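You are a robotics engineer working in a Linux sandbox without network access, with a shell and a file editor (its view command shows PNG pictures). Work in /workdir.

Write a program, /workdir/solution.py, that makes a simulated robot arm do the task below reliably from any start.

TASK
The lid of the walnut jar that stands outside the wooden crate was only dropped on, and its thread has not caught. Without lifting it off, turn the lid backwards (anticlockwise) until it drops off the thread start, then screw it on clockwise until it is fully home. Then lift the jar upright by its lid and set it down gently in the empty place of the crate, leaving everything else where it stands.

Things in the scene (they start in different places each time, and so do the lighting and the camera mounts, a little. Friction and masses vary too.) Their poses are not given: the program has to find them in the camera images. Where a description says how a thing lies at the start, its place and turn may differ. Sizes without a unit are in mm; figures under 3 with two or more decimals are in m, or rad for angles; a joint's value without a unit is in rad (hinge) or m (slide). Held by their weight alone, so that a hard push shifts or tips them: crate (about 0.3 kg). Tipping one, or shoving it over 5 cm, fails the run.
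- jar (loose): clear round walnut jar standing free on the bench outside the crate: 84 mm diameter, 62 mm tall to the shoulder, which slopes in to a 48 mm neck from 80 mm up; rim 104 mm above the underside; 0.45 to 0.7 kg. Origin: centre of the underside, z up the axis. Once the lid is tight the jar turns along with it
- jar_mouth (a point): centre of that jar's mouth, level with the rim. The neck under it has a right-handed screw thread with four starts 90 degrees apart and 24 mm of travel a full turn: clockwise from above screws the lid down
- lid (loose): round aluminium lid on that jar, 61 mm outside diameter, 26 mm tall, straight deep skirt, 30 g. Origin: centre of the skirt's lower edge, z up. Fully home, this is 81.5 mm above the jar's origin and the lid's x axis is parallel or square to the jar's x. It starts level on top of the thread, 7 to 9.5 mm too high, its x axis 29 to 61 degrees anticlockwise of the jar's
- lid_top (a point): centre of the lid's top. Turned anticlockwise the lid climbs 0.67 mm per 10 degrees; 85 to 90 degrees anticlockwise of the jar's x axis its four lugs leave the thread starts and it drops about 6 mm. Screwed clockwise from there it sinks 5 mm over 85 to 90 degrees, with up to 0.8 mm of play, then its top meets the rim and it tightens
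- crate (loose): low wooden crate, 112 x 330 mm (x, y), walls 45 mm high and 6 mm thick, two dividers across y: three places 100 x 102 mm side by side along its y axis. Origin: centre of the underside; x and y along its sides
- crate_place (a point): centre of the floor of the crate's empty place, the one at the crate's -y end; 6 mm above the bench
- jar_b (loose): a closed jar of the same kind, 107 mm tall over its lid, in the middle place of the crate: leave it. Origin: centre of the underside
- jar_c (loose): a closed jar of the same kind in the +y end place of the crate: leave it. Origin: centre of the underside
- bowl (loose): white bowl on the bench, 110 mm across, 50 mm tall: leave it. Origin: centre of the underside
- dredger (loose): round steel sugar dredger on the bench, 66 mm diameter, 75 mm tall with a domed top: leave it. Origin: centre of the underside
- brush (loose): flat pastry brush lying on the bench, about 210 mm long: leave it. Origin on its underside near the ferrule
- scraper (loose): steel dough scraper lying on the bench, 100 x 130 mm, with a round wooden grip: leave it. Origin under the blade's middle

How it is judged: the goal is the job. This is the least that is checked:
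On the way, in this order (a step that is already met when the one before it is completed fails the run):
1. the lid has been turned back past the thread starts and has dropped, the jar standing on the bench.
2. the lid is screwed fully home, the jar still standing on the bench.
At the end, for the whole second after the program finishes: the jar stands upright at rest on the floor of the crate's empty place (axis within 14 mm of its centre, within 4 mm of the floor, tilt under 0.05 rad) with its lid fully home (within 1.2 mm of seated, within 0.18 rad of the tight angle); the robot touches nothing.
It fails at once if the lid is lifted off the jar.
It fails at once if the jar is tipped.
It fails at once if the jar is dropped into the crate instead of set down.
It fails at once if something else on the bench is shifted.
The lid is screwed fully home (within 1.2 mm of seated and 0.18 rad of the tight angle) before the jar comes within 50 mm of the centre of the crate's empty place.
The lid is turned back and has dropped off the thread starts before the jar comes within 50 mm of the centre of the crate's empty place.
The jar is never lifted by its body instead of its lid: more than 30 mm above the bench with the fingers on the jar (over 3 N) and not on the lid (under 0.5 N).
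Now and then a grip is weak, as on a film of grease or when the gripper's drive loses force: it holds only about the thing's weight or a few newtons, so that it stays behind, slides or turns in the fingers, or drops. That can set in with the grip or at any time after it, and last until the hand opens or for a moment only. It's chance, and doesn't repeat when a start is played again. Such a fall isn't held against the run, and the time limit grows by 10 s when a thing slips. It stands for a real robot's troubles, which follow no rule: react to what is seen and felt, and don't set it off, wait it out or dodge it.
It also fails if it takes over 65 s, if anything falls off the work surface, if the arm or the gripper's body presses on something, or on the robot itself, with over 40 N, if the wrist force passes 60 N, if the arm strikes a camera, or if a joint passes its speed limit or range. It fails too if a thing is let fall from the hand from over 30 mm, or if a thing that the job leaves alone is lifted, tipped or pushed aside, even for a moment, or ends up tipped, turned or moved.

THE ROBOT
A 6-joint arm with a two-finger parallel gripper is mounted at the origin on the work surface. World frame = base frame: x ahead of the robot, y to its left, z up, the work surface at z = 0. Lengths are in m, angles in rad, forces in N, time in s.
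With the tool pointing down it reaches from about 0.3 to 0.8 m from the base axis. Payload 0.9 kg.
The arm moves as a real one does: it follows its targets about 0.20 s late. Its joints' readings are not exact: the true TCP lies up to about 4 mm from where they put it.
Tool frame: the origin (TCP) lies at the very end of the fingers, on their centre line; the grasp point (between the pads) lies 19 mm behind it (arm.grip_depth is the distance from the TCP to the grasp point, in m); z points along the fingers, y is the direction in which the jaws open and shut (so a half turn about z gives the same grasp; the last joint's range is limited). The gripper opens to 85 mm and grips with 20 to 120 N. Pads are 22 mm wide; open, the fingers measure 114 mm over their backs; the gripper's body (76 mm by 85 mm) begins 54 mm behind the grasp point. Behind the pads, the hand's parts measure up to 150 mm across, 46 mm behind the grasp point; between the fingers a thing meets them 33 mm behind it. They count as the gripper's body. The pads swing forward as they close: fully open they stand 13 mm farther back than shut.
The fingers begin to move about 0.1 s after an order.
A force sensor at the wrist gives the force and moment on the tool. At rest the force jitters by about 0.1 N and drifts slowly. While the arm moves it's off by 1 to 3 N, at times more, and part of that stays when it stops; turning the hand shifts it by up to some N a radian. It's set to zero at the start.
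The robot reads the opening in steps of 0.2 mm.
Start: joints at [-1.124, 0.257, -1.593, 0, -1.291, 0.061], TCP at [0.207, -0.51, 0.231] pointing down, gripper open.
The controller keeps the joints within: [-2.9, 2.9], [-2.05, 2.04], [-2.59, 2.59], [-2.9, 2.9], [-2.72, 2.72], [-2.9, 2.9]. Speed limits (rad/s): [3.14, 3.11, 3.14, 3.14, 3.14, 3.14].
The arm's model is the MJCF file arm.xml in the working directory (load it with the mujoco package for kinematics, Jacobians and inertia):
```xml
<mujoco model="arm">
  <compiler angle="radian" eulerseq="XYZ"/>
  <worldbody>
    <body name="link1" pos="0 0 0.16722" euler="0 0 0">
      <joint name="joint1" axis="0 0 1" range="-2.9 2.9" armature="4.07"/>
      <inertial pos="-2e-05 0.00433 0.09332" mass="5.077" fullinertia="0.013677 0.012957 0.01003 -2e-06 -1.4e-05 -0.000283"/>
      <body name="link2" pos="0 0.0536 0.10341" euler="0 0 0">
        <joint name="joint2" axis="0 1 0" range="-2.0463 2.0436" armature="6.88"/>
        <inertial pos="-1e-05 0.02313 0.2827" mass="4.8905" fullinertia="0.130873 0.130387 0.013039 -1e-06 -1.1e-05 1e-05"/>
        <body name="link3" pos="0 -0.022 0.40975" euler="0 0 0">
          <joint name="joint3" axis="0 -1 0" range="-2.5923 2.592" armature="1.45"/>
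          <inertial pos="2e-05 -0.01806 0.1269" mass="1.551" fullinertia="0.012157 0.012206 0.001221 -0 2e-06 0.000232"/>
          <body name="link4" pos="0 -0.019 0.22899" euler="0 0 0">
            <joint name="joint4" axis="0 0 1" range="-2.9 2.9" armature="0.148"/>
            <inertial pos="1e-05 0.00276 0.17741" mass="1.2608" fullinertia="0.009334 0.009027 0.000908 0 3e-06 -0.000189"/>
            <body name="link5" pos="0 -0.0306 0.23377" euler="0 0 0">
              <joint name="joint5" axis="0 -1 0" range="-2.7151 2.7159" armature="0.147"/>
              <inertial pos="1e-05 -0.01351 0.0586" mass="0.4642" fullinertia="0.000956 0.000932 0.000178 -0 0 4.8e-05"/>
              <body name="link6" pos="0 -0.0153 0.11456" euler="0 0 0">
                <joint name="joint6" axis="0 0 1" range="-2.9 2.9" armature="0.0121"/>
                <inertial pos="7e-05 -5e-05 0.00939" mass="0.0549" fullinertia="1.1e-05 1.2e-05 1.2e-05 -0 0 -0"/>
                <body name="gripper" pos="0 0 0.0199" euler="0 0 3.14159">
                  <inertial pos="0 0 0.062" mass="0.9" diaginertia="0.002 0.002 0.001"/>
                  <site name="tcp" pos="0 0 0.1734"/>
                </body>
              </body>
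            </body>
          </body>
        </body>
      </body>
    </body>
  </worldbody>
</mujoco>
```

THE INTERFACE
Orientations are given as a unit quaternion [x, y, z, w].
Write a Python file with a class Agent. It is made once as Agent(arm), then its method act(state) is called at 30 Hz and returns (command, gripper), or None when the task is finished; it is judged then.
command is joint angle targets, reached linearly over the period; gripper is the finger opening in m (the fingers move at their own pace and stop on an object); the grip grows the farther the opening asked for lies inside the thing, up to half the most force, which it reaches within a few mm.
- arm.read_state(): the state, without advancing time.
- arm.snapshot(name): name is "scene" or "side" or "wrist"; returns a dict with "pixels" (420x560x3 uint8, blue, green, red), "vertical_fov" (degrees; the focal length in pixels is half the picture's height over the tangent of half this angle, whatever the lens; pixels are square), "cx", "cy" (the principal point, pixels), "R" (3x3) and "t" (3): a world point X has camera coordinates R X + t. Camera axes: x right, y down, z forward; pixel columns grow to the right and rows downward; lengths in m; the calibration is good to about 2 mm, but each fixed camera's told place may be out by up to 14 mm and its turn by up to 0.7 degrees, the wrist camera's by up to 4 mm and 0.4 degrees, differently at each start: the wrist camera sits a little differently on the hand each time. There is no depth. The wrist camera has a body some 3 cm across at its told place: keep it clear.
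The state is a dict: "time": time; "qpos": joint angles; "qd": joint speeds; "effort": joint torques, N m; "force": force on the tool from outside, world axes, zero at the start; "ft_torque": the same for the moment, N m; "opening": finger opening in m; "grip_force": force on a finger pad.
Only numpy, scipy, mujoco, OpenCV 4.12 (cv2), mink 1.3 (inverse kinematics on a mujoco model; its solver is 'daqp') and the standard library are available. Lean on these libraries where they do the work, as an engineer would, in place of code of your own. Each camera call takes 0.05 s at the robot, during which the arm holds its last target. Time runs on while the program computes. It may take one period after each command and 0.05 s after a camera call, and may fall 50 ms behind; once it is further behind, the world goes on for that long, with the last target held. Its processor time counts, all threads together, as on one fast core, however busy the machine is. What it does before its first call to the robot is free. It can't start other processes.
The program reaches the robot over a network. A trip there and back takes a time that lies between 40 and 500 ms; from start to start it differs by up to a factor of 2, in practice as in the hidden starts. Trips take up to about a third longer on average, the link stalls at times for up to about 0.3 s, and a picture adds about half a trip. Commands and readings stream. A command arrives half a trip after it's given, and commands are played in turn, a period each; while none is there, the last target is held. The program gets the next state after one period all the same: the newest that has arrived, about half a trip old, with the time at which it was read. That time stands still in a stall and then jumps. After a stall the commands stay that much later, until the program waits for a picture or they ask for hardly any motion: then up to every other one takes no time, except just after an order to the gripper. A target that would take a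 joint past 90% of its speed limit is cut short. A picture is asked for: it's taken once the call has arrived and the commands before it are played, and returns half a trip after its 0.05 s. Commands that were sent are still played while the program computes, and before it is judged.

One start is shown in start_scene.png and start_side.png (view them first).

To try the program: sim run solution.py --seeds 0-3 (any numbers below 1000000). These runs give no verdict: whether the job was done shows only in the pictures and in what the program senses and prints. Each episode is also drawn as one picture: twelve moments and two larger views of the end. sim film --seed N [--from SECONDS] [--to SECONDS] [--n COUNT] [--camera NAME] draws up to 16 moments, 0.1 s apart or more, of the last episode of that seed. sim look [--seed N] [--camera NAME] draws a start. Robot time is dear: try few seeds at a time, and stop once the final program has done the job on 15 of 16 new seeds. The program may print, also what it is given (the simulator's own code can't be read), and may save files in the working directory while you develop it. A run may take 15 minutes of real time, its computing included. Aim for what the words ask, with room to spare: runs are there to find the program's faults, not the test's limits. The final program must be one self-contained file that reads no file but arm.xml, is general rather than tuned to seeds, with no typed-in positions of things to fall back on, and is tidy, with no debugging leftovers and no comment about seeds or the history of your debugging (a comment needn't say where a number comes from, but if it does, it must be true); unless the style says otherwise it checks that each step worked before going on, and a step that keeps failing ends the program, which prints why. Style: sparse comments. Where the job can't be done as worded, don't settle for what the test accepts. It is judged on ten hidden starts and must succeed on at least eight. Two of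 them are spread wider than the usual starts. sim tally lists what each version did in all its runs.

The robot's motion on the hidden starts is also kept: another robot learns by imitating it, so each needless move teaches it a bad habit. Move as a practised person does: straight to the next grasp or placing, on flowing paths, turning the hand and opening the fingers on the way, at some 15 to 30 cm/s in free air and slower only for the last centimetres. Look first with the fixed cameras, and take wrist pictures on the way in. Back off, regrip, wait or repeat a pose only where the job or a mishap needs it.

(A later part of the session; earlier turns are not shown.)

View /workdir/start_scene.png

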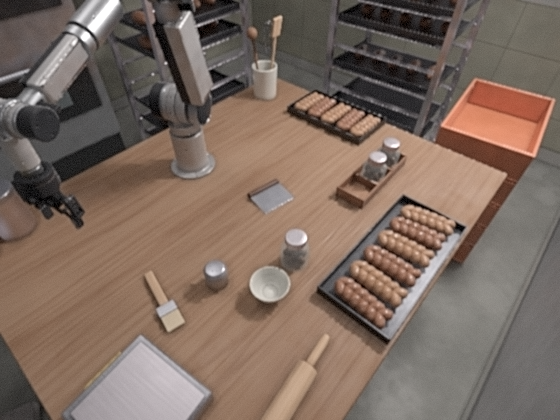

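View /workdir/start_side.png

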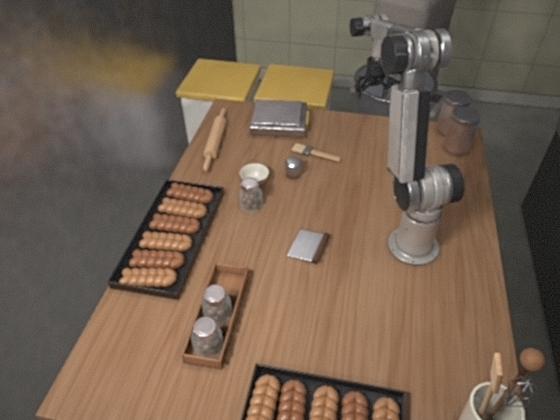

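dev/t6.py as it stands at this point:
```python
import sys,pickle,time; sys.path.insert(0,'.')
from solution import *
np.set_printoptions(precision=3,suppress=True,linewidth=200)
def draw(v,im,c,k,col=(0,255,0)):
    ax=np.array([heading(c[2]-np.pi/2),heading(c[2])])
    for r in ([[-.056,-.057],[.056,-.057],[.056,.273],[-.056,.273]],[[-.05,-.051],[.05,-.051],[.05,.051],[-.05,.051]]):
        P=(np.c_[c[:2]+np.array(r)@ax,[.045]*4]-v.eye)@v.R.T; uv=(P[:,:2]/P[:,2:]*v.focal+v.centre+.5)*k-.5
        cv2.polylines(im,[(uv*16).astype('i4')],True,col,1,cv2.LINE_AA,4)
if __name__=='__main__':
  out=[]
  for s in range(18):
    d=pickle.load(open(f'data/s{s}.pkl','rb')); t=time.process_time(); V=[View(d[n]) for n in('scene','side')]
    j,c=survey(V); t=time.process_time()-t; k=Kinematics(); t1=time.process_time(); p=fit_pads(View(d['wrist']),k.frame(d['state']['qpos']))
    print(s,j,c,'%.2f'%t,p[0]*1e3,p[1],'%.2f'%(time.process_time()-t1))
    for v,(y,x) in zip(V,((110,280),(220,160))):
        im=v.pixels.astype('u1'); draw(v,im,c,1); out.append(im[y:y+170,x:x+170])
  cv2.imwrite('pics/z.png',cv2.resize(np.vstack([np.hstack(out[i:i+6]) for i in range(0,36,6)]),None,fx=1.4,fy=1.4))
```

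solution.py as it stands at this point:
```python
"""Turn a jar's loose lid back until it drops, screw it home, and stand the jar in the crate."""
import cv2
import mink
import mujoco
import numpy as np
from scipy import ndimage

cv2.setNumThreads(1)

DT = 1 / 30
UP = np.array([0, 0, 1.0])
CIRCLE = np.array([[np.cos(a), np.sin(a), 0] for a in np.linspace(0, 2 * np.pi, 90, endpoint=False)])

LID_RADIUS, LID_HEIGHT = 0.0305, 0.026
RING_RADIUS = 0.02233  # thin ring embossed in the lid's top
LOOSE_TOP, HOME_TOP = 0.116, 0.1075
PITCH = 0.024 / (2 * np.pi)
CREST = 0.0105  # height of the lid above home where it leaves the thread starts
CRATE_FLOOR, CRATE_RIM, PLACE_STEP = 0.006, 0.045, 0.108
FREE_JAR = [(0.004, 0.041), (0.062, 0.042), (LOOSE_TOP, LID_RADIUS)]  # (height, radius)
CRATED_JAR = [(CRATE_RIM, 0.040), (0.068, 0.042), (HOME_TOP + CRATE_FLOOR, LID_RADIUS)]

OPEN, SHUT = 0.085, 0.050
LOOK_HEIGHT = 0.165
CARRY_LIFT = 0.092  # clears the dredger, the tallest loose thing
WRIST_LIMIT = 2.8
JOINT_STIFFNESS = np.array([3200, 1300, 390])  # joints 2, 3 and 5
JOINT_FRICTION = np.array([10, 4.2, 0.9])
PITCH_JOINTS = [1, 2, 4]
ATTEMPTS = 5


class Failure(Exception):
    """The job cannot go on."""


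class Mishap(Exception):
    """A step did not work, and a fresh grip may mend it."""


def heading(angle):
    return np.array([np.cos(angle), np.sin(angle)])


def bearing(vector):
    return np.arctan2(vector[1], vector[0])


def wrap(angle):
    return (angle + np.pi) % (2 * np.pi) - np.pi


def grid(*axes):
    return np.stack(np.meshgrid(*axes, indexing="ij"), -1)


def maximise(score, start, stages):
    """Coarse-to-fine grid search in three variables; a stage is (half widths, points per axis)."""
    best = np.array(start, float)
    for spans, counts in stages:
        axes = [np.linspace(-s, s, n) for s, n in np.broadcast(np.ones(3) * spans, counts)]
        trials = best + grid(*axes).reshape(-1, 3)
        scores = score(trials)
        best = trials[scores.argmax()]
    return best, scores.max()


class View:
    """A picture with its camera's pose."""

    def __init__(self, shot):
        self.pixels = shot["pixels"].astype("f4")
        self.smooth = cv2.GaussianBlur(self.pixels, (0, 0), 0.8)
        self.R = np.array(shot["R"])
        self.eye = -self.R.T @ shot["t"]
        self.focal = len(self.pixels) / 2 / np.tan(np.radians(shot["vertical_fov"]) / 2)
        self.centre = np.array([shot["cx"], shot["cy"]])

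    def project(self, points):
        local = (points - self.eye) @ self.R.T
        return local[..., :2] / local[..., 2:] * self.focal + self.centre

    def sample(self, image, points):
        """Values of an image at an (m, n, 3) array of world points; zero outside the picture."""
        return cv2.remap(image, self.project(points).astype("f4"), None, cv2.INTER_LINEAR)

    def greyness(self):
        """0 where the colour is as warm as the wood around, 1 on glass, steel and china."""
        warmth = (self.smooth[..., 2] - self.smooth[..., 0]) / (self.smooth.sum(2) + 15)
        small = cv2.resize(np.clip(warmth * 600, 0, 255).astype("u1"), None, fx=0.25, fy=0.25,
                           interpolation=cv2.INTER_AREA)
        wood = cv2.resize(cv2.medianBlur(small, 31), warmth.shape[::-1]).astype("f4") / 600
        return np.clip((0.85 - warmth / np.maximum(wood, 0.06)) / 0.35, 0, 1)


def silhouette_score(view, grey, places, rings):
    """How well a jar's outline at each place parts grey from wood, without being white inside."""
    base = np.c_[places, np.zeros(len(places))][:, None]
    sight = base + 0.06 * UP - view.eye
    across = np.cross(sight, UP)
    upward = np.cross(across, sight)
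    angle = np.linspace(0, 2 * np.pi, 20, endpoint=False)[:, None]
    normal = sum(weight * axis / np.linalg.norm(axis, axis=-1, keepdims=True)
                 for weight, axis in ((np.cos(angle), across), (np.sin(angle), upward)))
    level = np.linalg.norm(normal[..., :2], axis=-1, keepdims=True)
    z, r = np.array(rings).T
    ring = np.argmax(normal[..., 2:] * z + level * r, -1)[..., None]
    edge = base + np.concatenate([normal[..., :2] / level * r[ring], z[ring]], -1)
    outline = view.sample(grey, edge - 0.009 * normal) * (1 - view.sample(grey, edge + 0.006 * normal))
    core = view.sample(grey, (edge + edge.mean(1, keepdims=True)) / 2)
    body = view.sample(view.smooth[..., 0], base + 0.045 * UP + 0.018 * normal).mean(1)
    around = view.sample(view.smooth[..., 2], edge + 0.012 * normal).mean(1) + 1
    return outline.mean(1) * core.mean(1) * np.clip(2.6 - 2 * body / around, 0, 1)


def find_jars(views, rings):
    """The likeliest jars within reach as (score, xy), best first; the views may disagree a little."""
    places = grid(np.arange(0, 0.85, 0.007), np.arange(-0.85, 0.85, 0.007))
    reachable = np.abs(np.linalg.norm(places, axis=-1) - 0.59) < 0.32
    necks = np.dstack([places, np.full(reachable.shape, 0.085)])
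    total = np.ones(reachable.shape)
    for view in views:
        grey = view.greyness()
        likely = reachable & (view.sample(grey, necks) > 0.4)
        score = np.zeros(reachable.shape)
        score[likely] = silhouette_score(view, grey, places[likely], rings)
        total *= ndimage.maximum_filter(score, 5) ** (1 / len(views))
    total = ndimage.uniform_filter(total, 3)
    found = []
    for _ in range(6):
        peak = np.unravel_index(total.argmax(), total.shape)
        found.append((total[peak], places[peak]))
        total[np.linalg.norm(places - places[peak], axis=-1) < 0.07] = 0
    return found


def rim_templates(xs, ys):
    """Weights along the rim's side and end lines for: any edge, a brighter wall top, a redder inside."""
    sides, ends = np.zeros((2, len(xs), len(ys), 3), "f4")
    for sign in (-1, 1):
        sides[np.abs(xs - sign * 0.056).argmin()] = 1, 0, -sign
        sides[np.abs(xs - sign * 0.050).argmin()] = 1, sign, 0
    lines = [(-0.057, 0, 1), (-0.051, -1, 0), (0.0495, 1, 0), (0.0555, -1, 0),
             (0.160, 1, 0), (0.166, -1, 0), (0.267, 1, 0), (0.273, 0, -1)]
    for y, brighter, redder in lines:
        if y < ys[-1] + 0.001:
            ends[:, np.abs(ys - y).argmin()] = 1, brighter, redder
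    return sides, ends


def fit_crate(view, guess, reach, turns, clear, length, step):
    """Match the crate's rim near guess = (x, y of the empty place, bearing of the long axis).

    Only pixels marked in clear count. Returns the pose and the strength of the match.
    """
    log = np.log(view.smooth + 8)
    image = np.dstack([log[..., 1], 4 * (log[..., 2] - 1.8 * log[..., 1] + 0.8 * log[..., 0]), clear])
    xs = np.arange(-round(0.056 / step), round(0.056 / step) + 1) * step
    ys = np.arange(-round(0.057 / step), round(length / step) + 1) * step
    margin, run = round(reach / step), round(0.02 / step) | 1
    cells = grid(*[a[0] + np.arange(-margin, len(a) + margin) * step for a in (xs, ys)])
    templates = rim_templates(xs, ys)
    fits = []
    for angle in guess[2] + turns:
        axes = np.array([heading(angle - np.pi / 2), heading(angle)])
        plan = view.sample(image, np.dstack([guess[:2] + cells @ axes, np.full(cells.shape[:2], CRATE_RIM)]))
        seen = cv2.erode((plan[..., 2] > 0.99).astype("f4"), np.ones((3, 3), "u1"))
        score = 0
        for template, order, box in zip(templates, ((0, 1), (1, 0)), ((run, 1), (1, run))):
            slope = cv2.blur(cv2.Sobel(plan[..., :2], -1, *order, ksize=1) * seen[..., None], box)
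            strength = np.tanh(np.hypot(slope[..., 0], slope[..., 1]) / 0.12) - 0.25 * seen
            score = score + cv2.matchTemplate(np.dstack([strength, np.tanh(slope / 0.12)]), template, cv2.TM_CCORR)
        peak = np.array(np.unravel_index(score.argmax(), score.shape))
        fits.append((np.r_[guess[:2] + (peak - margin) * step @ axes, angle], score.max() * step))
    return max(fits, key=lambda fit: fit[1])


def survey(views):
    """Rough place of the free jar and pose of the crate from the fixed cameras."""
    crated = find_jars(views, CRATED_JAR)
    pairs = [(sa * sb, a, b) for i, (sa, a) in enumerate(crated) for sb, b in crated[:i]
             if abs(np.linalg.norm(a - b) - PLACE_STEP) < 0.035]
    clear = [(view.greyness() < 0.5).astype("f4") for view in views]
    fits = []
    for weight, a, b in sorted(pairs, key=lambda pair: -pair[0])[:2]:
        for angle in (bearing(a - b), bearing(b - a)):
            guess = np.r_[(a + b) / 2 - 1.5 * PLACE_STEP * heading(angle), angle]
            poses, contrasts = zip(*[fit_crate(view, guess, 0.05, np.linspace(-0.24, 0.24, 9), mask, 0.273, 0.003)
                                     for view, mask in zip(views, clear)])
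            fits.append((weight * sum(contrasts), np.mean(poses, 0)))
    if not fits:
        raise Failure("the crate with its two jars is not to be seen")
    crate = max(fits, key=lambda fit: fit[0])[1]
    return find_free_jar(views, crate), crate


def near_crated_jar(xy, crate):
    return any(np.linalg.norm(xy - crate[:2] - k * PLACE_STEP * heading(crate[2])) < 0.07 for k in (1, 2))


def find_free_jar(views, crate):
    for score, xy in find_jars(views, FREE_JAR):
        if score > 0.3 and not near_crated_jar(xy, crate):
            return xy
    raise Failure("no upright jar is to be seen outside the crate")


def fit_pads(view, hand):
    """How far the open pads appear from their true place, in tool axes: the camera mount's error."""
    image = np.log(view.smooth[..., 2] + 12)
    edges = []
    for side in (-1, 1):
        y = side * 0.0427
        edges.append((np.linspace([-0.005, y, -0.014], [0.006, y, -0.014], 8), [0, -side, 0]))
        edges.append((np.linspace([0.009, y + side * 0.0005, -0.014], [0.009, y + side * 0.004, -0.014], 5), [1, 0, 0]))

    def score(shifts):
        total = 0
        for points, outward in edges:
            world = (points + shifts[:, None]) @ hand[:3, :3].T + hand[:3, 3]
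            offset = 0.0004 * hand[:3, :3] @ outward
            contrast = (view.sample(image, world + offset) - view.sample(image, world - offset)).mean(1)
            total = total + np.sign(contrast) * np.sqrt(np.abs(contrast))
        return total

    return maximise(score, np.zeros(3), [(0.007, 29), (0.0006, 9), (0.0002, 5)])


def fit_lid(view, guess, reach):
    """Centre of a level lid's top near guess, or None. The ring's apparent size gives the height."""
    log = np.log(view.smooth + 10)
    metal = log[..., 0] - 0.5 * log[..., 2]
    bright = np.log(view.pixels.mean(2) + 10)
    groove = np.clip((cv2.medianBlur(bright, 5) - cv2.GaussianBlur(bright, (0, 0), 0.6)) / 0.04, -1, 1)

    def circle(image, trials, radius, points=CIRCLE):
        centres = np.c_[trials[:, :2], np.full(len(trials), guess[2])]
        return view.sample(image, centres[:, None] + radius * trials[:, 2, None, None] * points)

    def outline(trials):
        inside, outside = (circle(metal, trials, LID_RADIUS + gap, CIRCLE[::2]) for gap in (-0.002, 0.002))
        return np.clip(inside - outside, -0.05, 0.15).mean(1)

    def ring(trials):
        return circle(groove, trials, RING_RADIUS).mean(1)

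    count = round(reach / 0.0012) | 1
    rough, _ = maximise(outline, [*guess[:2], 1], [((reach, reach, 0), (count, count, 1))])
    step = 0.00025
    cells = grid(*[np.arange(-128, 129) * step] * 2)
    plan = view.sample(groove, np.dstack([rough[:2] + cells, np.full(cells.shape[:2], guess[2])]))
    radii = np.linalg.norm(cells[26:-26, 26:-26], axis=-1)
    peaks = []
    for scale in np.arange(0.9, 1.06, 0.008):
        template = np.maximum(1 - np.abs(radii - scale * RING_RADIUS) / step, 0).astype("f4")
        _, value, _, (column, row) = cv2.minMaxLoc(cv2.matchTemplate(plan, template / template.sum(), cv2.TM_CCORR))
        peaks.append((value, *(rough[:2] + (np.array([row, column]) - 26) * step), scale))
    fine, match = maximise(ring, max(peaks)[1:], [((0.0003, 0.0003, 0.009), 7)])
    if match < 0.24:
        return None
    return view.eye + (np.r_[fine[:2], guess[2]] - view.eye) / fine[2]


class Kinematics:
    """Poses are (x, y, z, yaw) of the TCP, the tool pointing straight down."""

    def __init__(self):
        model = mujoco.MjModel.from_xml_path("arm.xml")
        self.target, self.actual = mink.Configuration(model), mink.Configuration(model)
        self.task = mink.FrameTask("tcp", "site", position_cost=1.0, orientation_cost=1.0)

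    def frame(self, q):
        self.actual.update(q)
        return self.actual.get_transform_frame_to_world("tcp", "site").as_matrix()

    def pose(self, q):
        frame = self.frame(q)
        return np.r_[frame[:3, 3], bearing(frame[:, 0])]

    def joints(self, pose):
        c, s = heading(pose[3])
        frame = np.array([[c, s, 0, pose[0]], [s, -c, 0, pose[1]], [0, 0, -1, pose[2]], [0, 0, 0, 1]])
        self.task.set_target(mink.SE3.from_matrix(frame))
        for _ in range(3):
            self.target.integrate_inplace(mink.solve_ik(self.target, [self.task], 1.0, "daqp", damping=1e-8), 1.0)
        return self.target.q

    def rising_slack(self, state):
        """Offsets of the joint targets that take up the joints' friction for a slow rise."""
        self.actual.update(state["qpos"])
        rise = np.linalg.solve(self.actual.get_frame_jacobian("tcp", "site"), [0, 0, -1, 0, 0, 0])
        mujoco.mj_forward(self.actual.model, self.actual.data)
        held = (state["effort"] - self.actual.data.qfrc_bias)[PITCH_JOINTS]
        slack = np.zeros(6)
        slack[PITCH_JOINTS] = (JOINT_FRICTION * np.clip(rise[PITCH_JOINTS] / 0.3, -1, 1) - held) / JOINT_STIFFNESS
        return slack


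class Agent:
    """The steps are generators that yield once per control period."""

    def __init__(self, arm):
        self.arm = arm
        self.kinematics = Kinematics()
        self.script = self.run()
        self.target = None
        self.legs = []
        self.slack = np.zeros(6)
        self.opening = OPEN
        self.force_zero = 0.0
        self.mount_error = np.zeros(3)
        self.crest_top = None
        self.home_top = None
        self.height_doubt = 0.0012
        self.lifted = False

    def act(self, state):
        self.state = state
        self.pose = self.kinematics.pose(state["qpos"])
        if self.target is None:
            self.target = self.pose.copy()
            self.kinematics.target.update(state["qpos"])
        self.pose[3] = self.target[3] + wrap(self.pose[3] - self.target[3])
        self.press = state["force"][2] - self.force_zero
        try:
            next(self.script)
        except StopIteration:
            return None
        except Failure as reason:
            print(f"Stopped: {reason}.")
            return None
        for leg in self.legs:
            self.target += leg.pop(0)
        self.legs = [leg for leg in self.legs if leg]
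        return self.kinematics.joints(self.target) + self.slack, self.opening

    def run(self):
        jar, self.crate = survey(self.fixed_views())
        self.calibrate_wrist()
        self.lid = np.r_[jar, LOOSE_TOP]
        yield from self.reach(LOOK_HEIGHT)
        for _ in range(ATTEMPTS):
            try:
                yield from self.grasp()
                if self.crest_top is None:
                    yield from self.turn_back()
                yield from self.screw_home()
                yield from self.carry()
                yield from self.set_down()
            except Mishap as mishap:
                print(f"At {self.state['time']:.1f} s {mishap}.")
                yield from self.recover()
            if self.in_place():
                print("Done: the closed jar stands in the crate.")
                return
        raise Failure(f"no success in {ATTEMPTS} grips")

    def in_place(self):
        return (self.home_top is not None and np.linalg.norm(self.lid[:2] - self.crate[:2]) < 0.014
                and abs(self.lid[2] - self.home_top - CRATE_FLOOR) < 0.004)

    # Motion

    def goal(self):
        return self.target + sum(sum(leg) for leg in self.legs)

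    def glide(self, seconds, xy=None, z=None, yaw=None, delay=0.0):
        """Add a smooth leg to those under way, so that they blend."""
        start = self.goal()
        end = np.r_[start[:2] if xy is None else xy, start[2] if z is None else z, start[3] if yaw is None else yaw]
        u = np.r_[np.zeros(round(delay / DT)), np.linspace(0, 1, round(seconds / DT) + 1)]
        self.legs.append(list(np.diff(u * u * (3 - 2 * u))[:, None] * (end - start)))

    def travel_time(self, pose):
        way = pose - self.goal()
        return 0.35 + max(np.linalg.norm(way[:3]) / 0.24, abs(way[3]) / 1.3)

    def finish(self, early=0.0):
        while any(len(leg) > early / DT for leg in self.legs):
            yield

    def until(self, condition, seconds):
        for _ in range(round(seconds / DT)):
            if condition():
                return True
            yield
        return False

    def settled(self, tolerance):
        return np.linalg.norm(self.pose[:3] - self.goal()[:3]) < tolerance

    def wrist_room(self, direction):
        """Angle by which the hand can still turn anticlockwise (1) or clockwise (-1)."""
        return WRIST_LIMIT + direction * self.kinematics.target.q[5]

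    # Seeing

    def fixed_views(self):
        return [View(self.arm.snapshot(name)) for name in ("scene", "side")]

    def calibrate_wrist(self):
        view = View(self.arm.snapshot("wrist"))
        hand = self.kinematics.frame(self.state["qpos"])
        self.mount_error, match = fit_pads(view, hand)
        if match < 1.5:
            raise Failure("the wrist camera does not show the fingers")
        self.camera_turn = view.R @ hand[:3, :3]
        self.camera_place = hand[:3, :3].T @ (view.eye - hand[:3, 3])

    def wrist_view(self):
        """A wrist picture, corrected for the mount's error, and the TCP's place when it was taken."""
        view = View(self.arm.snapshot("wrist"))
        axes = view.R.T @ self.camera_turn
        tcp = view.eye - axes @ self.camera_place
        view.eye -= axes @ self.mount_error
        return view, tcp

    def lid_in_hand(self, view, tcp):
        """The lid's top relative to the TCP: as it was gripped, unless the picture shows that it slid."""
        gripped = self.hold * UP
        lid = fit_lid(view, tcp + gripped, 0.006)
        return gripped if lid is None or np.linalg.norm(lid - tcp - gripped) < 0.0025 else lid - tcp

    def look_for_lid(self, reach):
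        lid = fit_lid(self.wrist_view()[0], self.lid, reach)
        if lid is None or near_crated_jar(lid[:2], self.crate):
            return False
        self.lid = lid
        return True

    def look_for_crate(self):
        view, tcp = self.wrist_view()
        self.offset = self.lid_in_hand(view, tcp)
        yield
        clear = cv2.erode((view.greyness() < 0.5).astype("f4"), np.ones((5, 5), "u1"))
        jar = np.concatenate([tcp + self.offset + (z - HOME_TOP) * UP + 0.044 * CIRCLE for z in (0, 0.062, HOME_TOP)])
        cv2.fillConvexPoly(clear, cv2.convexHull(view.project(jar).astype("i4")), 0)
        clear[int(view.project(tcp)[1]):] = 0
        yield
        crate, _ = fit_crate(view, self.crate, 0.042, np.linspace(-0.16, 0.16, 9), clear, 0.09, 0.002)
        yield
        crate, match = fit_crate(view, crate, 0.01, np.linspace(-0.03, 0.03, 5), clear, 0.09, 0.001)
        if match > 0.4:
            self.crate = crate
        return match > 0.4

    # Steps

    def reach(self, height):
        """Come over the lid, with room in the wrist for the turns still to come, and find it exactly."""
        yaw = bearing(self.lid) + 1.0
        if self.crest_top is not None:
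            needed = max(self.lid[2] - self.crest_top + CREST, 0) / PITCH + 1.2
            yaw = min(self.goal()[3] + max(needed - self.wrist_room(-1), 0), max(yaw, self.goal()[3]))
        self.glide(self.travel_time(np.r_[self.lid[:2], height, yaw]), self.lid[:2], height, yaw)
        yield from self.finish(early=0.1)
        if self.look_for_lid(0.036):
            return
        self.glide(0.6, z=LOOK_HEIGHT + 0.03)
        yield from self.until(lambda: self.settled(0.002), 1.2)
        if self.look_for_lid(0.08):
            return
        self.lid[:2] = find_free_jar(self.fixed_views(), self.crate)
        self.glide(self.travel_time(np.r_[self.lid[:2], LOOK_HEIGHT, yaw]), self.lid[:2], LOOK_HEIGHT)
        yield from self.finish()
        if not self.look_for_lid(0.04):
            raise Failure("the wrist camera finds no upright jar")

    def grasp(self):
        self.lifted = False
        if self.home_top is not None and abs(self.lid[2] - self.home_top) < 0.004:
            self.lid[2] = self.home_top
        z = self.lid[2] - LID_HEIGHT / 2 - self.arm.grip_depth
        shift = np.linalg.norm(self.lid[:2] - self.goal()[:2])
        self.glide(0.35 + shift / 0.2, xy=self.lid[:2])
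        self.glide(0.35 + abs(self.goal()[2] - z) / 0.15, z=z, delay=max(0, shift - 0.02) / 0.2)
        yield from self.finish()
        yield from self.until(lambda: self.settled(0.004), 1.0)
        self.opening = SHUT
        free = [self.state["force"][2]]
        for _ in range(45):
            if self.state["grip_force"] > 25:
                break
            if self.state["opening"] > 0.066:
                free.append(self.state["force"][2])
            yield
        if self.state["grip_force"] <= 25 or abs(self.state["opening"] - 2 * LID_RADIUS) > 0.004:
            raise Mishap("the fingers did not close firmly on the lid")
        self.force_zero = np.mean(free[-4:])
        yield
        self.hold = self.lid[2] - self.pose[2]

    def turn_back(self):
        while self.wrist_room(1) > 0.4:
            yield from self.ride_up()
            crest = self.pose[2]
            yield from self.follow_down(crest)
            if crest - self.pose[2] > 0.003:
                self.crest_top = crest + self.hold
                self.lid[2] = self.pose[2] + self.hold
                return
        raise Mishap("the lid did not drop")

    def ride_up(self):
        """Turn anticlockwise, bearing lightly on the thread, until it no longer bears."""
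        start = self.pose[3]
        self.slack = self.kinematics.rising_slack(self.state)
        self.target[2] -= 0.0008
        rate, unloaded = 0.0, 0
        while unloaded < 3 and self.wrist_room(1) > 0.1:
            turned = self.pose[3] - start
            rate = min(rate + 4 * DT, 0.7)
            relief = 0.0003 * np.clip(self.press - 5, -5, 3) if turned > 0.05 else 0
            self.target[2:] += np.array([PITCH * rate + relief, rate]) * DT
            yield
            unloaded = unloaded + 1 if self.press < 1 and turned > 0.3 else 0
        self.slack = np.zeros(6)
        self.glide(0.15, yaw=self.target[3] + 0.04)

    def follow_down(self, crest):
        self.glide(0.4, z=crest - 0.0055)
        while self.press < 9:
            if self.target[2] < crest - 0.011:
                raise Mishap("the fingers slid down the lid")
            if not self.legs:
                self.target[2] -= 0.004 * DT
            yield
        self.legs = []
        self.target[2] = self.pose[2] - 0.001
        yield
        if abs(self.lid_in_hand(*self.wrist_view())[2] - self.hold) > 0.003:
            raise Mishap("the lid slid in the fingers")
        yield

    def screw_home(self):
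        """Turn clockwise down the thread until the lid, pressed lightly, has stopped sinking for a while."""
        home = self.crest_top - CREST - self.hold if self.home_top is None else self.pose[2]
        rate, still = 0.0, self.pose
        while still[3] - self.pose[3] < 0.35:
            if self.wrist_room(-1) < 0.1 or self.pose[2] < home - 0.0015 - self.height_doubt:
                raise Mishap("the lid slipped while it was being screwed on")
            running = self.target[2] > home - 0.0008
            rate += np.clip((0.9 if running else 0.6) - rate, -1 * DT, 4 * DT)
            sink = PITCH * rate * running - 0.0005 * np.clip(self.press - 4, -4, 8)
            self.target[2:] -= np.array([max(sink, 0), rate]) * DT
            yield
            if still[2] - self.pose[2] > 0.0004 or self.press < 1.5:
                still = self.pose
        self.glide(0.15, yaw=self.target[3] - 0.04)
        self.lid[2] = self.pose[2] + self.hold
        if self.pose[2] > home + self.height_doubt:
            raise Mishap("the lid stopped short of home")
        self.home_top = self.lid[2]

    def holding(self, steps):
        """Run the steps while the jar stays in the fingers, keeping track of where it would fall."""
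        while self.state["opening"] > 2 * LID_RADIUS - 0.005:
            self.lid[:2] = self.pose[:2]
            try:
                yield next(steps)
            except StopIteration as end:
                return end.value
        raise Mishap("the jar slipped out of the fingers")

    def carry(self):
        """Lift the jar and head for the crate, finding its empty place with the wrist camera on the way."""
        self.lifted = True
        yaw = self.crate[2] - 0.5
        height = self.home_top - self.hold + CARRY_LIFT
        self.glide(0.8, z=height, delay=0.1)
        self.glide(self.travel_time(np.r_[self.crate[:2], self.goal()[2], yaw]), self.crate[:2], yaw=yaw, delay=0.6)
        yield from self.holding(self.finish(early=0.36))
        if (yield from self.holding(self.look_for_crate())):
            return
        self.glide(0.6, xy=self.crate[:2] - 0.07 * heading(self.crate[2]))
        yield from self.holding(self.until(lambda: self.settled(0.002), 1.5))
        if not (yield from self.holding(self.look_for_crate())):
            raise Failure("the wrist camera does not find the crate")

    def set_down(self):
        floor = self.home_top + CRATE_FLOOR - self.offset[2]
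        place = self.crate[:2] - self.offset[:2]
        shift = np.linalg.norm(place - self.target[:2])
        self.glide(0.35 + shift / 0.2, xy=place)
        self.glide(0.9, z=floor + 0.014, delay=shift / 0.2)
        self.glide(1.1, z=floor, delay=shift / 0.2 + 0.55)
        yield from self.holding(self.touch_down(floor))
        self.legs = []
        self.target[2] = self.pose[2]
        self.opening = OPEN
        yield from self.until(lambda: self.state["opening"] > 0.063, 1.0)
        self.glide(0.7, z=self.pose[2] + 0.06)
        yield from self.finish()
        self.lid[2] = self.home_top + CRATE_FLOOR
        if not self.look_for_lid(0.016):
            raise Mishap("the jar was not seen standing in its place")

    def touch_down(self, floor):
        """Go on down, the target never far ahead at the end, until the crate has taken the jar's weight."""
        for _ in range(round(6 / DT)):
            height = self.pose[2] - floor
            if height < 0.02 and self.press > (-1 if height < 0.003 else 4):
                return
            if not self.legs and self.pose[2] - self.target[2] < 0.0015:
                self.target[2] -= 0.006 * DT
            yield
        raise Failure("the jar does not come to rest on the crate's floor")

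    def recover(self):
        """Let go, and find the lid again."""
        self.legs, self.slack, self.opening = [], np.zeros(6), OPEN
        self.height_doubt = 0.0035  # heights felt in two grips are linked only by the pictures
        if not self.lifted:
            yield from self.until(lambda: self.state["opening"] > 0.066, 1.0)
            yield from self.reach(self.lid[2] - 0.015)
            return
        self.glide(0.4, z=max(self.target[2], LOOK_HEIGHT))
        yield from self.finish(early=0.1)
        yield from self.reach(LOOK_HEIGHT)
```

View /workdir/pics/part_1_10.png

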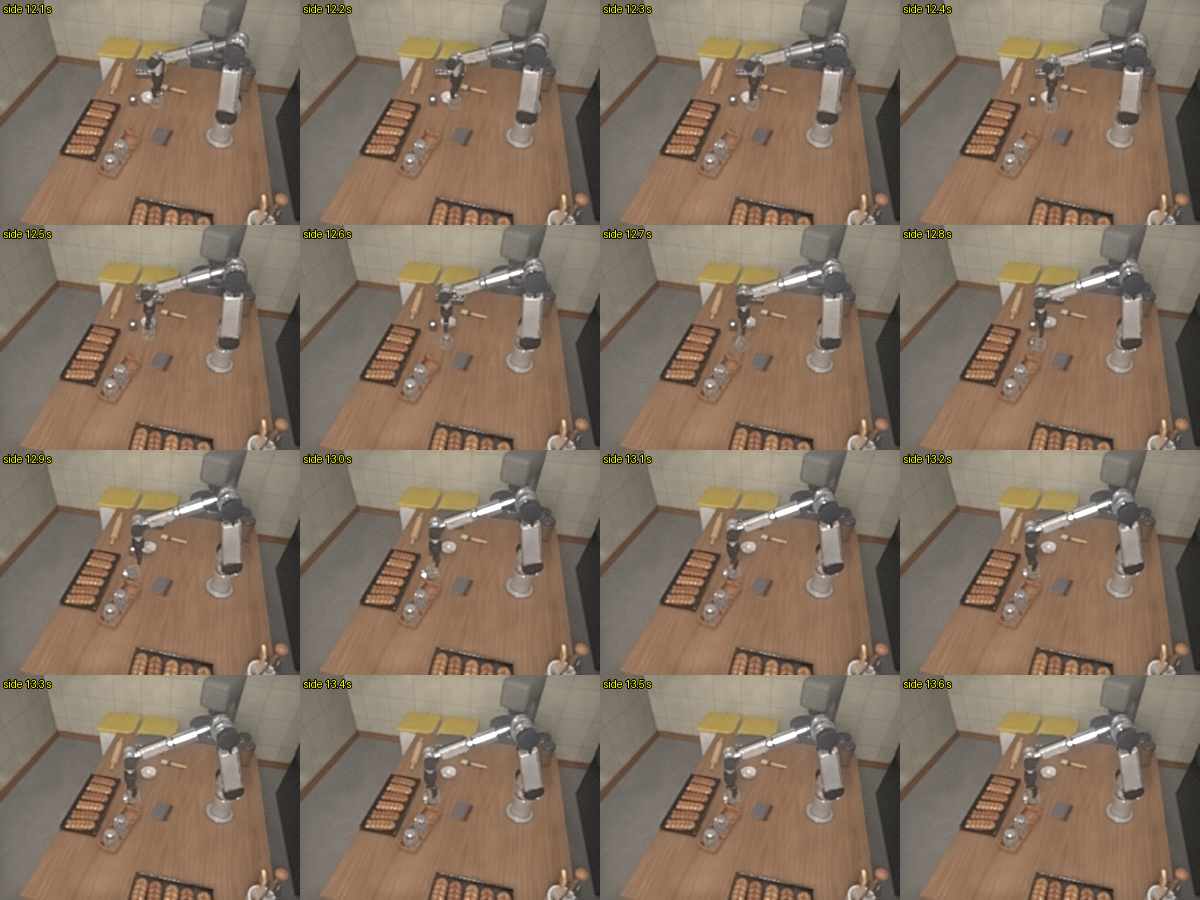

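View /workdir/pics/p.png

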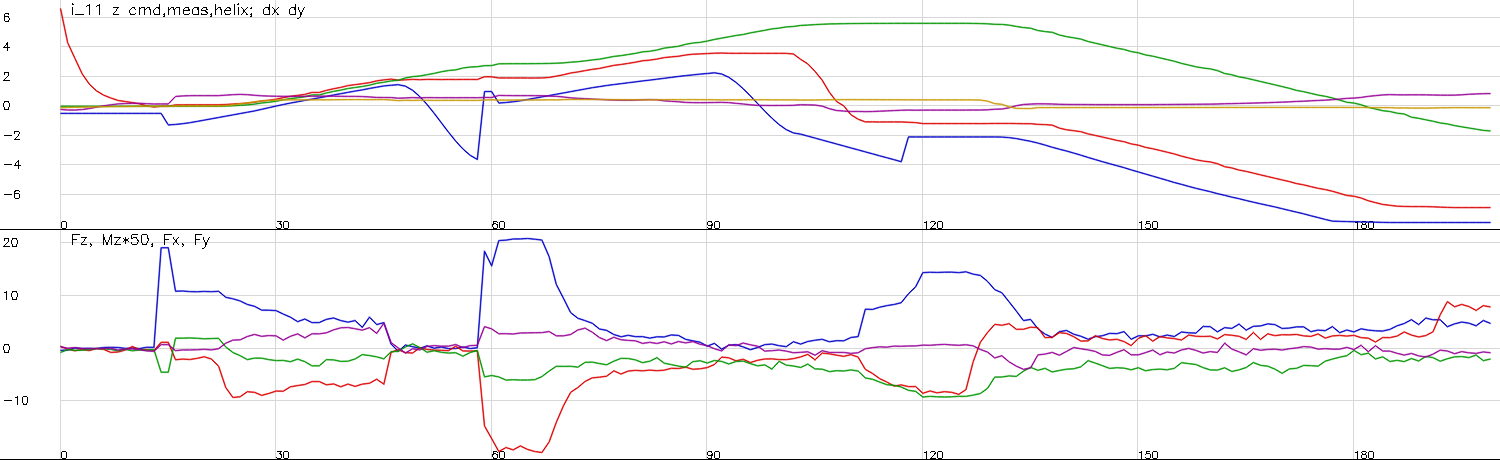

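```bash
cd /workdir; cat > dev/t9.py <<'E'
import sys; sys.path[:0]=['.','dev']
from t6 import *
np.set_printoptions(precision=0,suppress=True,linewidth=200)
TR={0:(.4408,.2494,1.276,.491,-.1315),1:(.5945,.2252,1.842,.646,-.2285),2:(.568,.1616,1.321,.589,-.256),3:(.5138,.1581,1.616),4:(.4984,.2984,1.32),5:(.571,.2105,1.45),6:(.4505,.1098,1.486),7:(.5618,.2178,1.411),8:(.5691,.2836,1.745),9:(.5042,.0522,1.746),11:(.4645,.0737,1.284),12:(.5487,.2719,1.371)}
import glob
for s,tr in TR.items():
    tr=np.array(tr[:3]); d=pickle.load(open(f'data/s{s}.pkl','rb')); V=[View(d[n]) for n in('scene','side')]
    F=pickle.load(open(sorted(glob.glob(f'data/[abi]_{s}.pkl'))[-1],'rb'))
    f=[x for x in F[2] if x[0]=='fit_lid'][0]; i=[m[1] for m in F[3] if m[0]=='turn_back'][0]; jt=F[0][i][1][:2]
    j,c=survey(V); cr=[xy for sc,xy in find_jars(V,CRATED_JAR) if near_crated_jar(xy,c)][:2]
    pe=np.mean(cr,0)-.162*heading(c[2])
    per=[(fit_crate(v,c,.05,np.linspace(-.24,.24,9),(v.greyness()<.5).astype('f4'),.273,.003)[0]-tr)*1e3 for v in V]
    print(s,'jar',(j-jt)*1e3,'crate',(c-tr)*1e3,'pair',(pe-tr[:2])*1e3,'per view',*per)
E
python dev/t9.py
```

```text
0 jar [-15.  16.] crate [ 7. -5.  0.] pair [-15.  30.] per view [ 18. -31.   0.] [-4. 20.  0.]
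1 jar [  5. -12.] crate [ 12. -23.  -0.] pair [ 5. -6.] per view [ 24. -45.  -0.] [-3. -3. -0.]
2 jar [6. 8.] crate [-1. 28. 15.] pair [ 7. 10.] per view [-8. 11. 15.] [ 7. 45. 15.]
3 jar [  3. -14.] crate [ 16. -27.  15.] pair [-0. -4.] per view [ 23. -48.  15.] [ 8. -7. 15.]
4 jar [-10.   5.] crate [-14.  -2.  40.] pair [-4. 16.] per view [-12.   7.  40.] [-15.  -7.  40.]
5 jar [ 0. -6.] crate [-13. -19.  40.] pair [ 4. -4.] per view [ -1. -47.  40.] [-33.  12. -20.]
6 jar [-1. -7.] crate [18.  2. 25.] pair [9. 5.] per view [27. -1. 25.] [10.  6. 25.]
7 jar [-1.  3.] crate [  4.   1. -15.] pair [-5. 15.] per view [ 16. -34. -15.] [ -8.  37. -15.]
8 jar [  7. -22.] crate [ 20. -40. -16.] pair [  9. -20.] per view [ 45. -64. -16.] [ -5. -17. -16.]
9 jar [-5. 22.] crate [-3. 34. 25.] pair [-3. 28.] per view [-3.  3. 25.] [-4. 64. 25.]
11 jar [  6. -11.] crate [ 18. -11.  25.] pair [15. -6.] per view [ 16. -51.  25.] [19. 29. 25.]
12 jar [ 14. -14.] crate [ 23. -28.  15.] pair [10. -7.] per view [ 35. -63.  15.] [11.  5. 15.]
```

```bash
cd /workdir; python - <<'E'
s=open('solution.py').read()
def rep(a,b):
    global s
    assert s.count(a)==1,a
    s=s.replace(a,b)
rep("""            poses, contrasts = zip(*[fit_crate(view, guess, 0.05, np.linspace(-0.24, 0.24, 9), mask, 0.273, 0.003)
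                                     for view, mask in zip(views, clear)])
            fits.append((weight * sum(contrasts), np.mean(poses, 0)))
""","""            poses, matches = zip(*[fit_crate(view, guess, 0.05, np.linspace(-0.24, 0.24, 9), mask, 0.273, 0.003)
                                   for view, mask in zip(views, clear)])
            axis = np.mean(poses, 0)[2]
            fits.append((weight * sum(matches), np.r_[(a + b) / 2 - 1.5 * PLACE_STEP * heading(axis), axis]))
""")
rep('''"""Rough place of the free jar and pose of the crate from the fixed cameras."""''','''"""Rough place of the free jar and pose of the crate: its jars tell where it is, its rim which way it lies."""''')
rep("""        yield from self.reach(LOOK_HEIGHT)
        for _ in range(ATTEMPTS):
""","""        yield from self.reach(LOOK_HEIGHT)
        self.crate[:2] += np.clip(self.lid[:2] - jar, -0.03, 0.03)  # the fixed cameras misplace both alike
        for _ in range(ATTEMPTS):
""")
rep("""def near_crated_jar(xy, crate):
    return any(np.linalg.norm(xy - crate[:2] - k * PLACE_STEP * heading(crate[2])) < 0.07 for k in (1, 2))""","""def near_crated_jar(xy, crate, distance=0.07):
    return any(np.linalg.norm(xy - crate[:2] - k * PLACE_STEP * heading(crate[2])) < distance for k in (1, 2))""")
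rep("""        yaw = self.crate[2] - 0.5
        height = self.home_top - self.hold + CARRY_LIFT
        self.glide(0.8, z=height, delay=0.1)
        self.glide(self.travel_time(np.r_[self.crate[:2], self.goal()[2], yaw]), self.crate[:2], yaw=yaw, delay=0.6)
        yield from self.holding(self.finish(early=0.36))
""","""        aim = self.crate[:2] - 0.02 * heading(self.crate[2])
        yaw = bearing(aim) + np.clip(wrap(self.crate[2] - 0.5 - bearing(aim)), -2.4, 2.4)
        over_jars = any(near_crated_jar(xy, self.crate, 0.1) for xy in np.linspace(self.target[:2], aim, 20))
        height = self.home_top - self.hold + (JAR_LIFT if over_jars else CARRY_LIFT)
        self.glide(0.8, z=height, delay=0.1)
        self.glide(self.travel_time(np.r_[aim, height, yaw]), aim, yaw=yaw, delay=0.6)
        yield from self.holding(self.finish(early=0.3))
""")
rep("CARRY_LIFT = 0.092  # clears the dredger, the tallest loose thing\n","CARRY_LIFT, JAR_LIFT = 0.092, 0.13  # to clear the dredger, and the jars in the crate\n")
rep("""                print("Done: the closed jar stands in the crate.")
""","""                print(f"Done: the lid is home, {(self.crest_top - self.home_top) * 1000:.1f} mm below where it "
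                      f"dropped off the thread, and the jar stands "
                      f"{np.linalg.norm(self.lid[:2] - self.crate[:2]) * 1000:.1f} mm from the centre of its place.")
""")
rep("""            fits.append((weight""","""            fits.append((weight""")
rep("""        score[likely] = silhouette_score(view, grey, places[likely], rings)
""","""        if likely.any():
            score[likely] = silhouette_score(view, grey, places[likely], rings)
""")
rep("JOINT_STIFFNESS = np.array([3200, 1300, 390])  # joints 2, 3 and 5\nJOINT_FRICTION = np.array([10, 4.2, 0.9])\nPITCH_JOINTS = [1, 2, 4]\n","PITCH_JOINTS = [1, 2, 4]\nJOINT_STIFFNESS = np.array([3200, 1300, 390])  # N m/rad\nJOINT_FRICTION = np.array([10, 4.2, 0.9])  # N m\n")
rep("-1 * DT, 4 * DT","-DT, 4 * DT")
rep("""        self.mount_error = np.zeros(3)
""","")
open('solution.py','w').write(s)
E
sed -n '255,560p' solution.py; awk 'length>120' solution.py
```

```text
    peaks = []
    for scale in np.arange(0.9, 1.06, 0.008):
        template = np.maximum(1 - np.abs(radii - scale * RING_RADIUS) / step, 0).astype("f4")
        _, value, _, (column, row) = cv2.minMaxLoc(cv2.matchTemplate(plan, template / template.sum(), cv2.TM_CCORR))
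        peaks.append((value, *(rough[:2] + (np.array([row, column]) - 26) * step), scale))
    fine, match = maximise(ring, max(peaks)[1:], [((0.0003, 0.0003, 0.009), 7)])
    if match < 0.24:
        return None
    return view.eye + (np.r_[fine[:2], guess[2]] - view.eye) / fine[2]


class Kinematics:
    """Poses are (x, y, z, yaw) of the TCP, the tool pointing straight down."""

    def __init__(self):
        model = mujoco.MjModel.from_xml_path("arm.xml")
        self.target, self.actual = mink.Configuration(model), mink.Configuration(model)
        self.task = mink.FrameTask("tcp", "site", position_cost=1.0, orientation_cost=1.0)

    def frame(self, q):
        self.actual.update(q)
        return self.actual.get_transform_frame_to_world("tcp", "site").as_matrix()

    def pose(self, q):
        frame = self.frame(q)
        return np.r_[frame[:3, 3], bearing(frame[:, 0])]

    def joints(self, pose):
        c, s = heading(pose[3])
        frame = np.array([[c, s, 0, pose[0]], [s, -c, 0, pose[1]], [0, 0, -1, pose[2]], [0, 0, 0, 1]])
        self.task.set_target(mink.SE3.from_matrix(frame))
        for _ in range(3):
            self.target.integrate_inplace(mink.solve_ik(self.target, [self.task], 1.0, "daqp", damping=1e-8), 1.0)
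        return self.target.q

    def rising_slack(self, state):
        """Offsets of the joint targets that take up the joints' friction for a slow rise."""
        self.actual.update(state["qpos"])
        rise = np.linalg.solve(self.actual.get_frame_jacobian("tcp", "site"), [0, 0, -1, 0, 0, 0])
        mujoco.mj_forward(self.actual.model, self.actual.data)
        held = (state["effort"] - self.actual.data.qfrc_bias)[PITCH_JOINTS]
        slack = np.zeros(6)
        slack[PITCH_JOINTS] = (JOINT_FRICTION * np.clip(rise[PITCH_JOINTS] / 0.3, -1, 1) - held) / JOINT_STIFFNESS
        return slack


class Agent:
    """The steps are generators that yield once per control period."""

    def __init__(self, arm):
        self.arm = arm
        self.kinematics = Kinematics()
        self.script = self.run()
        self.target = None
        self.legs = []
        self.slack = np.zeros(6)
        self.opening = OPEN
        self.force_zero = 0.0
        self.crest_top = None
        self.home_top = None
        self.height_doubt = 0.0012
        self.lifted = False

    def act(self, state):
        self.state = state
        self.pose = self.kinematics.pose(state["qpos"])
        if self.target is None:
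            self.target = self.pose.copy()
            self.kinematics.target.update(state["qpos"])
        self.pose[3] = self.target[3] + wrap(self.pose[3] - self.target[3])
        self.press = state["force"][2] - self.force_zero
        try:
            next(self.script)
        except StopIteration:
            return None
        except Failure as reason:
            print(f"Stopped: {reason}.")
            return None
        for leg in self.legs:
            self.target += leg.pop(0)
        self.legs = [leg for leg in self.legs if leg]
        return self.kinematics.joints(self.target) + self.slack, self.opening

    def run(self):
        jar, self.crate = survey(self.fixed_views())
        self.calibrate_wrist()
        self.lid = np.r_[jar, LOOSE_TOP]
        yield from self.reach(LOOK_HEIGHT)
        self.crate[:2] += np.clip(self.lid[:2] - jar, -0.03, 0.03)  # the fixed cameras misplace both alike
        for _ in range(ATTEMPTS):
            try:
                yield from self.grasp()
                if self.crest_top is None:
                    yield from self.turn_back()
                yield from self.screw_home()
                yield from self.carry()
                yield from self.set_down()
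            except Mishap as mishap:
                print(f"At {self.state['time']:.1f} s {mishap}.")
                yield from self.recover()
            if self.in_place():
                print(f"Done: the lid is home, {(self.crest_top - self.home_top) * 1000:.1f} mm below where it "
                      f"dropped off the thread, and the jar stands "
                      f"{np.linalg.norm(self.lid[:2] - self.crate[:2]) * 1000:.1f} mm from the centre of its place.")
                return
        raise Failure(f"no success in {ATTEMPTS} grips")

    def in_place(self):
        return (self.home_top is not None and np.linalg.norm(self.lid[:2] - self.crate[:2]) < 0.014
                and abs(self.lid[2] - self.home_top - CRATE_FLOOR) < 0.004)

    # Motion

    def goal(self):
        return self.target + sum(sum(leg) for leg in self.legs)

    def glide(self, seconds, xy=None, z=None, yaw=None, delay=0.0):
        """Add a smooth leg to those under way, so that they blend."""
        start = self.goal()
        end = np.r_[start[:2] if xy is None else xy, start[2] if z is None else z, start[3] if yaw is None else yaw]
        u = np.r_[np.zeros(round(delay / DT)), np.linspace(0, 1, round(seconds / DT) + 1)]
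        self.legs.append(list(np.diff(u * u * (3 - 2 * u))[:, None] * (end - start)))

    def travel_time(self, pose):
        way = pose - self.goal()
        return 0.35 + max(np.linalg.norm(way[:3]) / 0.24, abs(way[3]) / 1.3)

    def finish(self, early=0.0):
        while any(len(leg) > early / DT for leg in self.legs):
            yield

    def until(self, condition, seconds):
        for _ in range(round(seconds / DT)):
            if condition():
                return True
            yield
        return False

    def settled(self, tolerance):
        return np.linalg.norm(self.pose[:3] - self.goal()[:3]) < tolerance

    def wrist_room(self, direction):
        """Angle by which the hand can still turn anticlockwise (1) or clockwise (-1)."""
        return WRIST_LIMIT + direction * self.kinematics.target.q[5]

    # Seeing

    def fixed_views(self):
        return [View(self.arm.snapshot(name)) for name in ("scene", "side")]

    def calibrate_wrist(self):
        view = View(self.arm.snapshot("wrist"))
        hand = self.kinematics.frame(self.state["qpos"])
        self.mount_error, match = fit_pads(view, hand)
        if match < 1.5:
            raise Failure("the wrist camera does not show the fingers")
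        self.camera_turn = view.R @ hand[:3, :3]
        self.camera_place = hand[:3, :3].T @ (view.eye - hand[:3, 3])

    def wrist_view(self):
        """A wrist picture, corrected for the mount's error, and the TCP's place when it was taken."""
        view = View(self.arm.snapshot("wrist"))
        axes = view.R.T @ self.camera_turn
        tcp = view.eye - axes @ self.camera_place
        view.eye -= axes @ self.mount_error
        return view, tcp

    def lid_in_hand(self, view, tcp):
        """The lid's top relative to the TCP: as it was gripped, unless the picture shows that it slid."""
        gripped = self.hold * UP
        lid = fit_lid(view, tcp + gripped, 0.006)
        return gripped if lid is None or np.linalg.norm(lid - tcp - gripped) < 0.0025 else lid - tcp

    def look_for_lid(self, reach):
        lid = fit_lid(self.wrist_view()[0], self.lid, reach)
        if lid is None or near_crated_jar(lid[:2], self.crate):
            return False
        self.lid = lid
        return True

    def look_for_crate(self):
        view, tcp = self.wrist_view()
        self.offset = self.lid_in_hand(view, tcp)
        yield
        clear = cv2.erode((view.greyness() < 0.5).astype("f4"), np.ones((5, 5), "u1"))
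        jar = np.concatenate([tcp + self.offset + (z - HOME_TOP) * UP + 0.044 * CIRCLE for z in (0, 0.062, HOME_TOP)])
        cv2.fillConvexPoly(clear, cv2.convexHull(view.project(jar).astype("i4")), 0)
        clear[int(view.project(tcp)[1]):] = 0
        yield
        crate, _ = fit_crate(view, self.crate, 0.042, np.linspace(-0.16, 0.16, 9), clear, 0.09, 0.002)
        yield
        crate, match = fit_crate(view, crate, 0.01, np.linspace(-0.03, 0.03, 5), clear, 0.09, 0.001)
        if match > 0.4:
            self.crate = crate
        return match > 0.4

    # Steps

    def reach(self, height):
        """Come over the lid, with room in the wrist for the turns still to come, and find it exactly."""
        yaw = bearing(self.lid) + 1.0
        if self.crest_top is not None:
            needed = max(self.lid[2] - self.crest_top + CREST, 0) / PITCH + 1.2
            yaw = min(self.goal()[3] + max(needed - self.wrist_room(-1), 0), max(yaw, self.goal()[3]))
        self.glide(self.travel_time(np.r_[self.lid[:2], height, yaw]), self.lid[:2], height, yaw)
        yield from self.finish(early=0.1)
        if self.look_for_lid(0.036):
            return
        self.glide(0.6, z=LOOK_HEIGHT + 0.03)
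        yield from self.until(lambda: self.settled(0.002), 1.2)
        if self.look_for_lid(0.08):
            return
        self.lid[:2] = find_free_jar(self.fixed_views(), self.crate)
        self.glide(self.travel_time(np.r_[self.lid[:2], LOOK_HEIGHT, yaw]), self.lid[:2], LOOK_HEIGHT)
        yield from self.finish()
        if not self.look_for_lid(0.04):
            raise Failure("the wrist camera finds no upright jar")

    def grasp(self):
        self.lifted = False
        if self.home_top is not None and abs(self.lid[2] - self.home_top) < 0.004:
            self.lid[2] = self.home_top
        z = self.lid[2] - LID_HEIGHT / 2 - self.arm.grip_depth
        shift = np.linalg.norm(self.lid[:2] - self.goal()[:2])
        self.glide(0.35 + shift / 0.2, xy=self.lid[:2])
        self.glide(0.35 + abs(self.goal()[2] - z) / 0.15, z=z, delay=max(0, shift - 0.02) / 0.2)
        yield from self.finish()
        yield from self.until(lambda: self.settled(0.004), 1.0)
        self.opening = SHUT
        free = [self.state["force"][2]]
        for _ in range(45):
            if self.state["grip_force"] > 25:
                break
            if self.state["opening"] > 0.066:
                free.append(self.state["force"][2])
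            yield
        if self.state["grip_force"] <= 25 or abs(self.state["opening"] - 2 * LID_RADIUS) > 0.004:
            raise Mishap("the fingers did not close firmly on the lid")
        self.force_zero = np.mean(free[-4:])
        yield
        self.hold = self.lid[2] - self.pose[2]

    def turn_back(self):
        while self.wrist_room(1) > 0.4:
            yield from self.ride_up()
            crest = self.pose[2]
            yield from self.follow_down(crest)
            if crest - self.pose[2] > 0.003:
                self.crest_top = crest + self.hold
                self.lid[2] = self.pose[2] + self.hold
                return
        raise Mishap("the lid did not drop")

    def ride_up(self):
        """Turn anticlockwise, bearing lightly on the thread, until it no longer bears."""
        start = self.pose[3]
        self.slack = self.kinematics.rising_slack(self.state)
        self.target[2] -= 0.0008
        rate, unloaded = 0.0, 0
        while unloaded < 3 and self.wrist_room(1) > 0.1:
            turned = self.pose[3] - start
            rate = min(rate + 4 * DT, 0.7)
            relief = 0.0003 * np.clip(self.press - 5, -5, 3) if turned > 0.05 else 0
            self.target[2:] += np.array([PITCH * rate + relief, rate]) * DT
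            yield
            unloaded = unloaded + 1 if self.press < 1 and turned > 0.3 else 0
        self.slack = np.zeros(6)
        self.glide(0.15, yaw=self.target[3] + 0.04)

    def follow_down(self, crest):
        self.glide(0.4, z=crest - 0.0055)
        while self.press < 9:
            if self.target[2] < crest - 0.011:
                raise Mishap("the fingers slid down the lid")
            if not self.legs:
                self.target[2] -= 0.004 * DT
            yield
        self.legs = []
        self.target[2] = self.pose[2] - 0.001
        yield
        if abs(self.lid_in_hand(*self.wrist_view())[2] - self.hold) > 0.003:
            raise Mishap("the lid slid in the fingers")
        yield

    def screw_home(self):
        """Turn clockwise down the thread until the lid, pressed lightly, has stopped sinking for a while."""
        home = self.crest_top - CREST - self.hold if self.home_top is None else self.pose[2]
        rate, still = 0.0, self.pose
        while still[3] - self.pose[3] < 0.35:
            if self.wrist_room(-1) < 0.1 or self.pose[2] < home - 0.0015 - self.height_doubt:
                raise Mishap("the lid slipped while it was being screwed on")
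            running = self.target[2] > home - 0.0008
            rate += np.clip((0.9 if running else 0.6) - rate, -DT, 4 * DT)
            sink = PITCH * rate * running - 0.0005 * np.clip(self.press - 4, -4, 8)
            self.target[2:] -= np.array([max(sink, 0), rate]) * DT
            yield
            if still[2] - self.pose[2] > 0.0004 or self.press < 1.5:
                still = self.pose
        self.glide(0.15, yaw=self.target[3] - 0.04)
        self.lid[2] = self.pose[2] + self.hold
        if self.pose[2] > home + self.height_doubt:
            raise Mishap("the lid stopped short of home")
        self.home_top = self.lid[2]

    def holding(self, steps):
        """Run the steps while the jar stays in the fingers, keeping track of where it would fall."""
```

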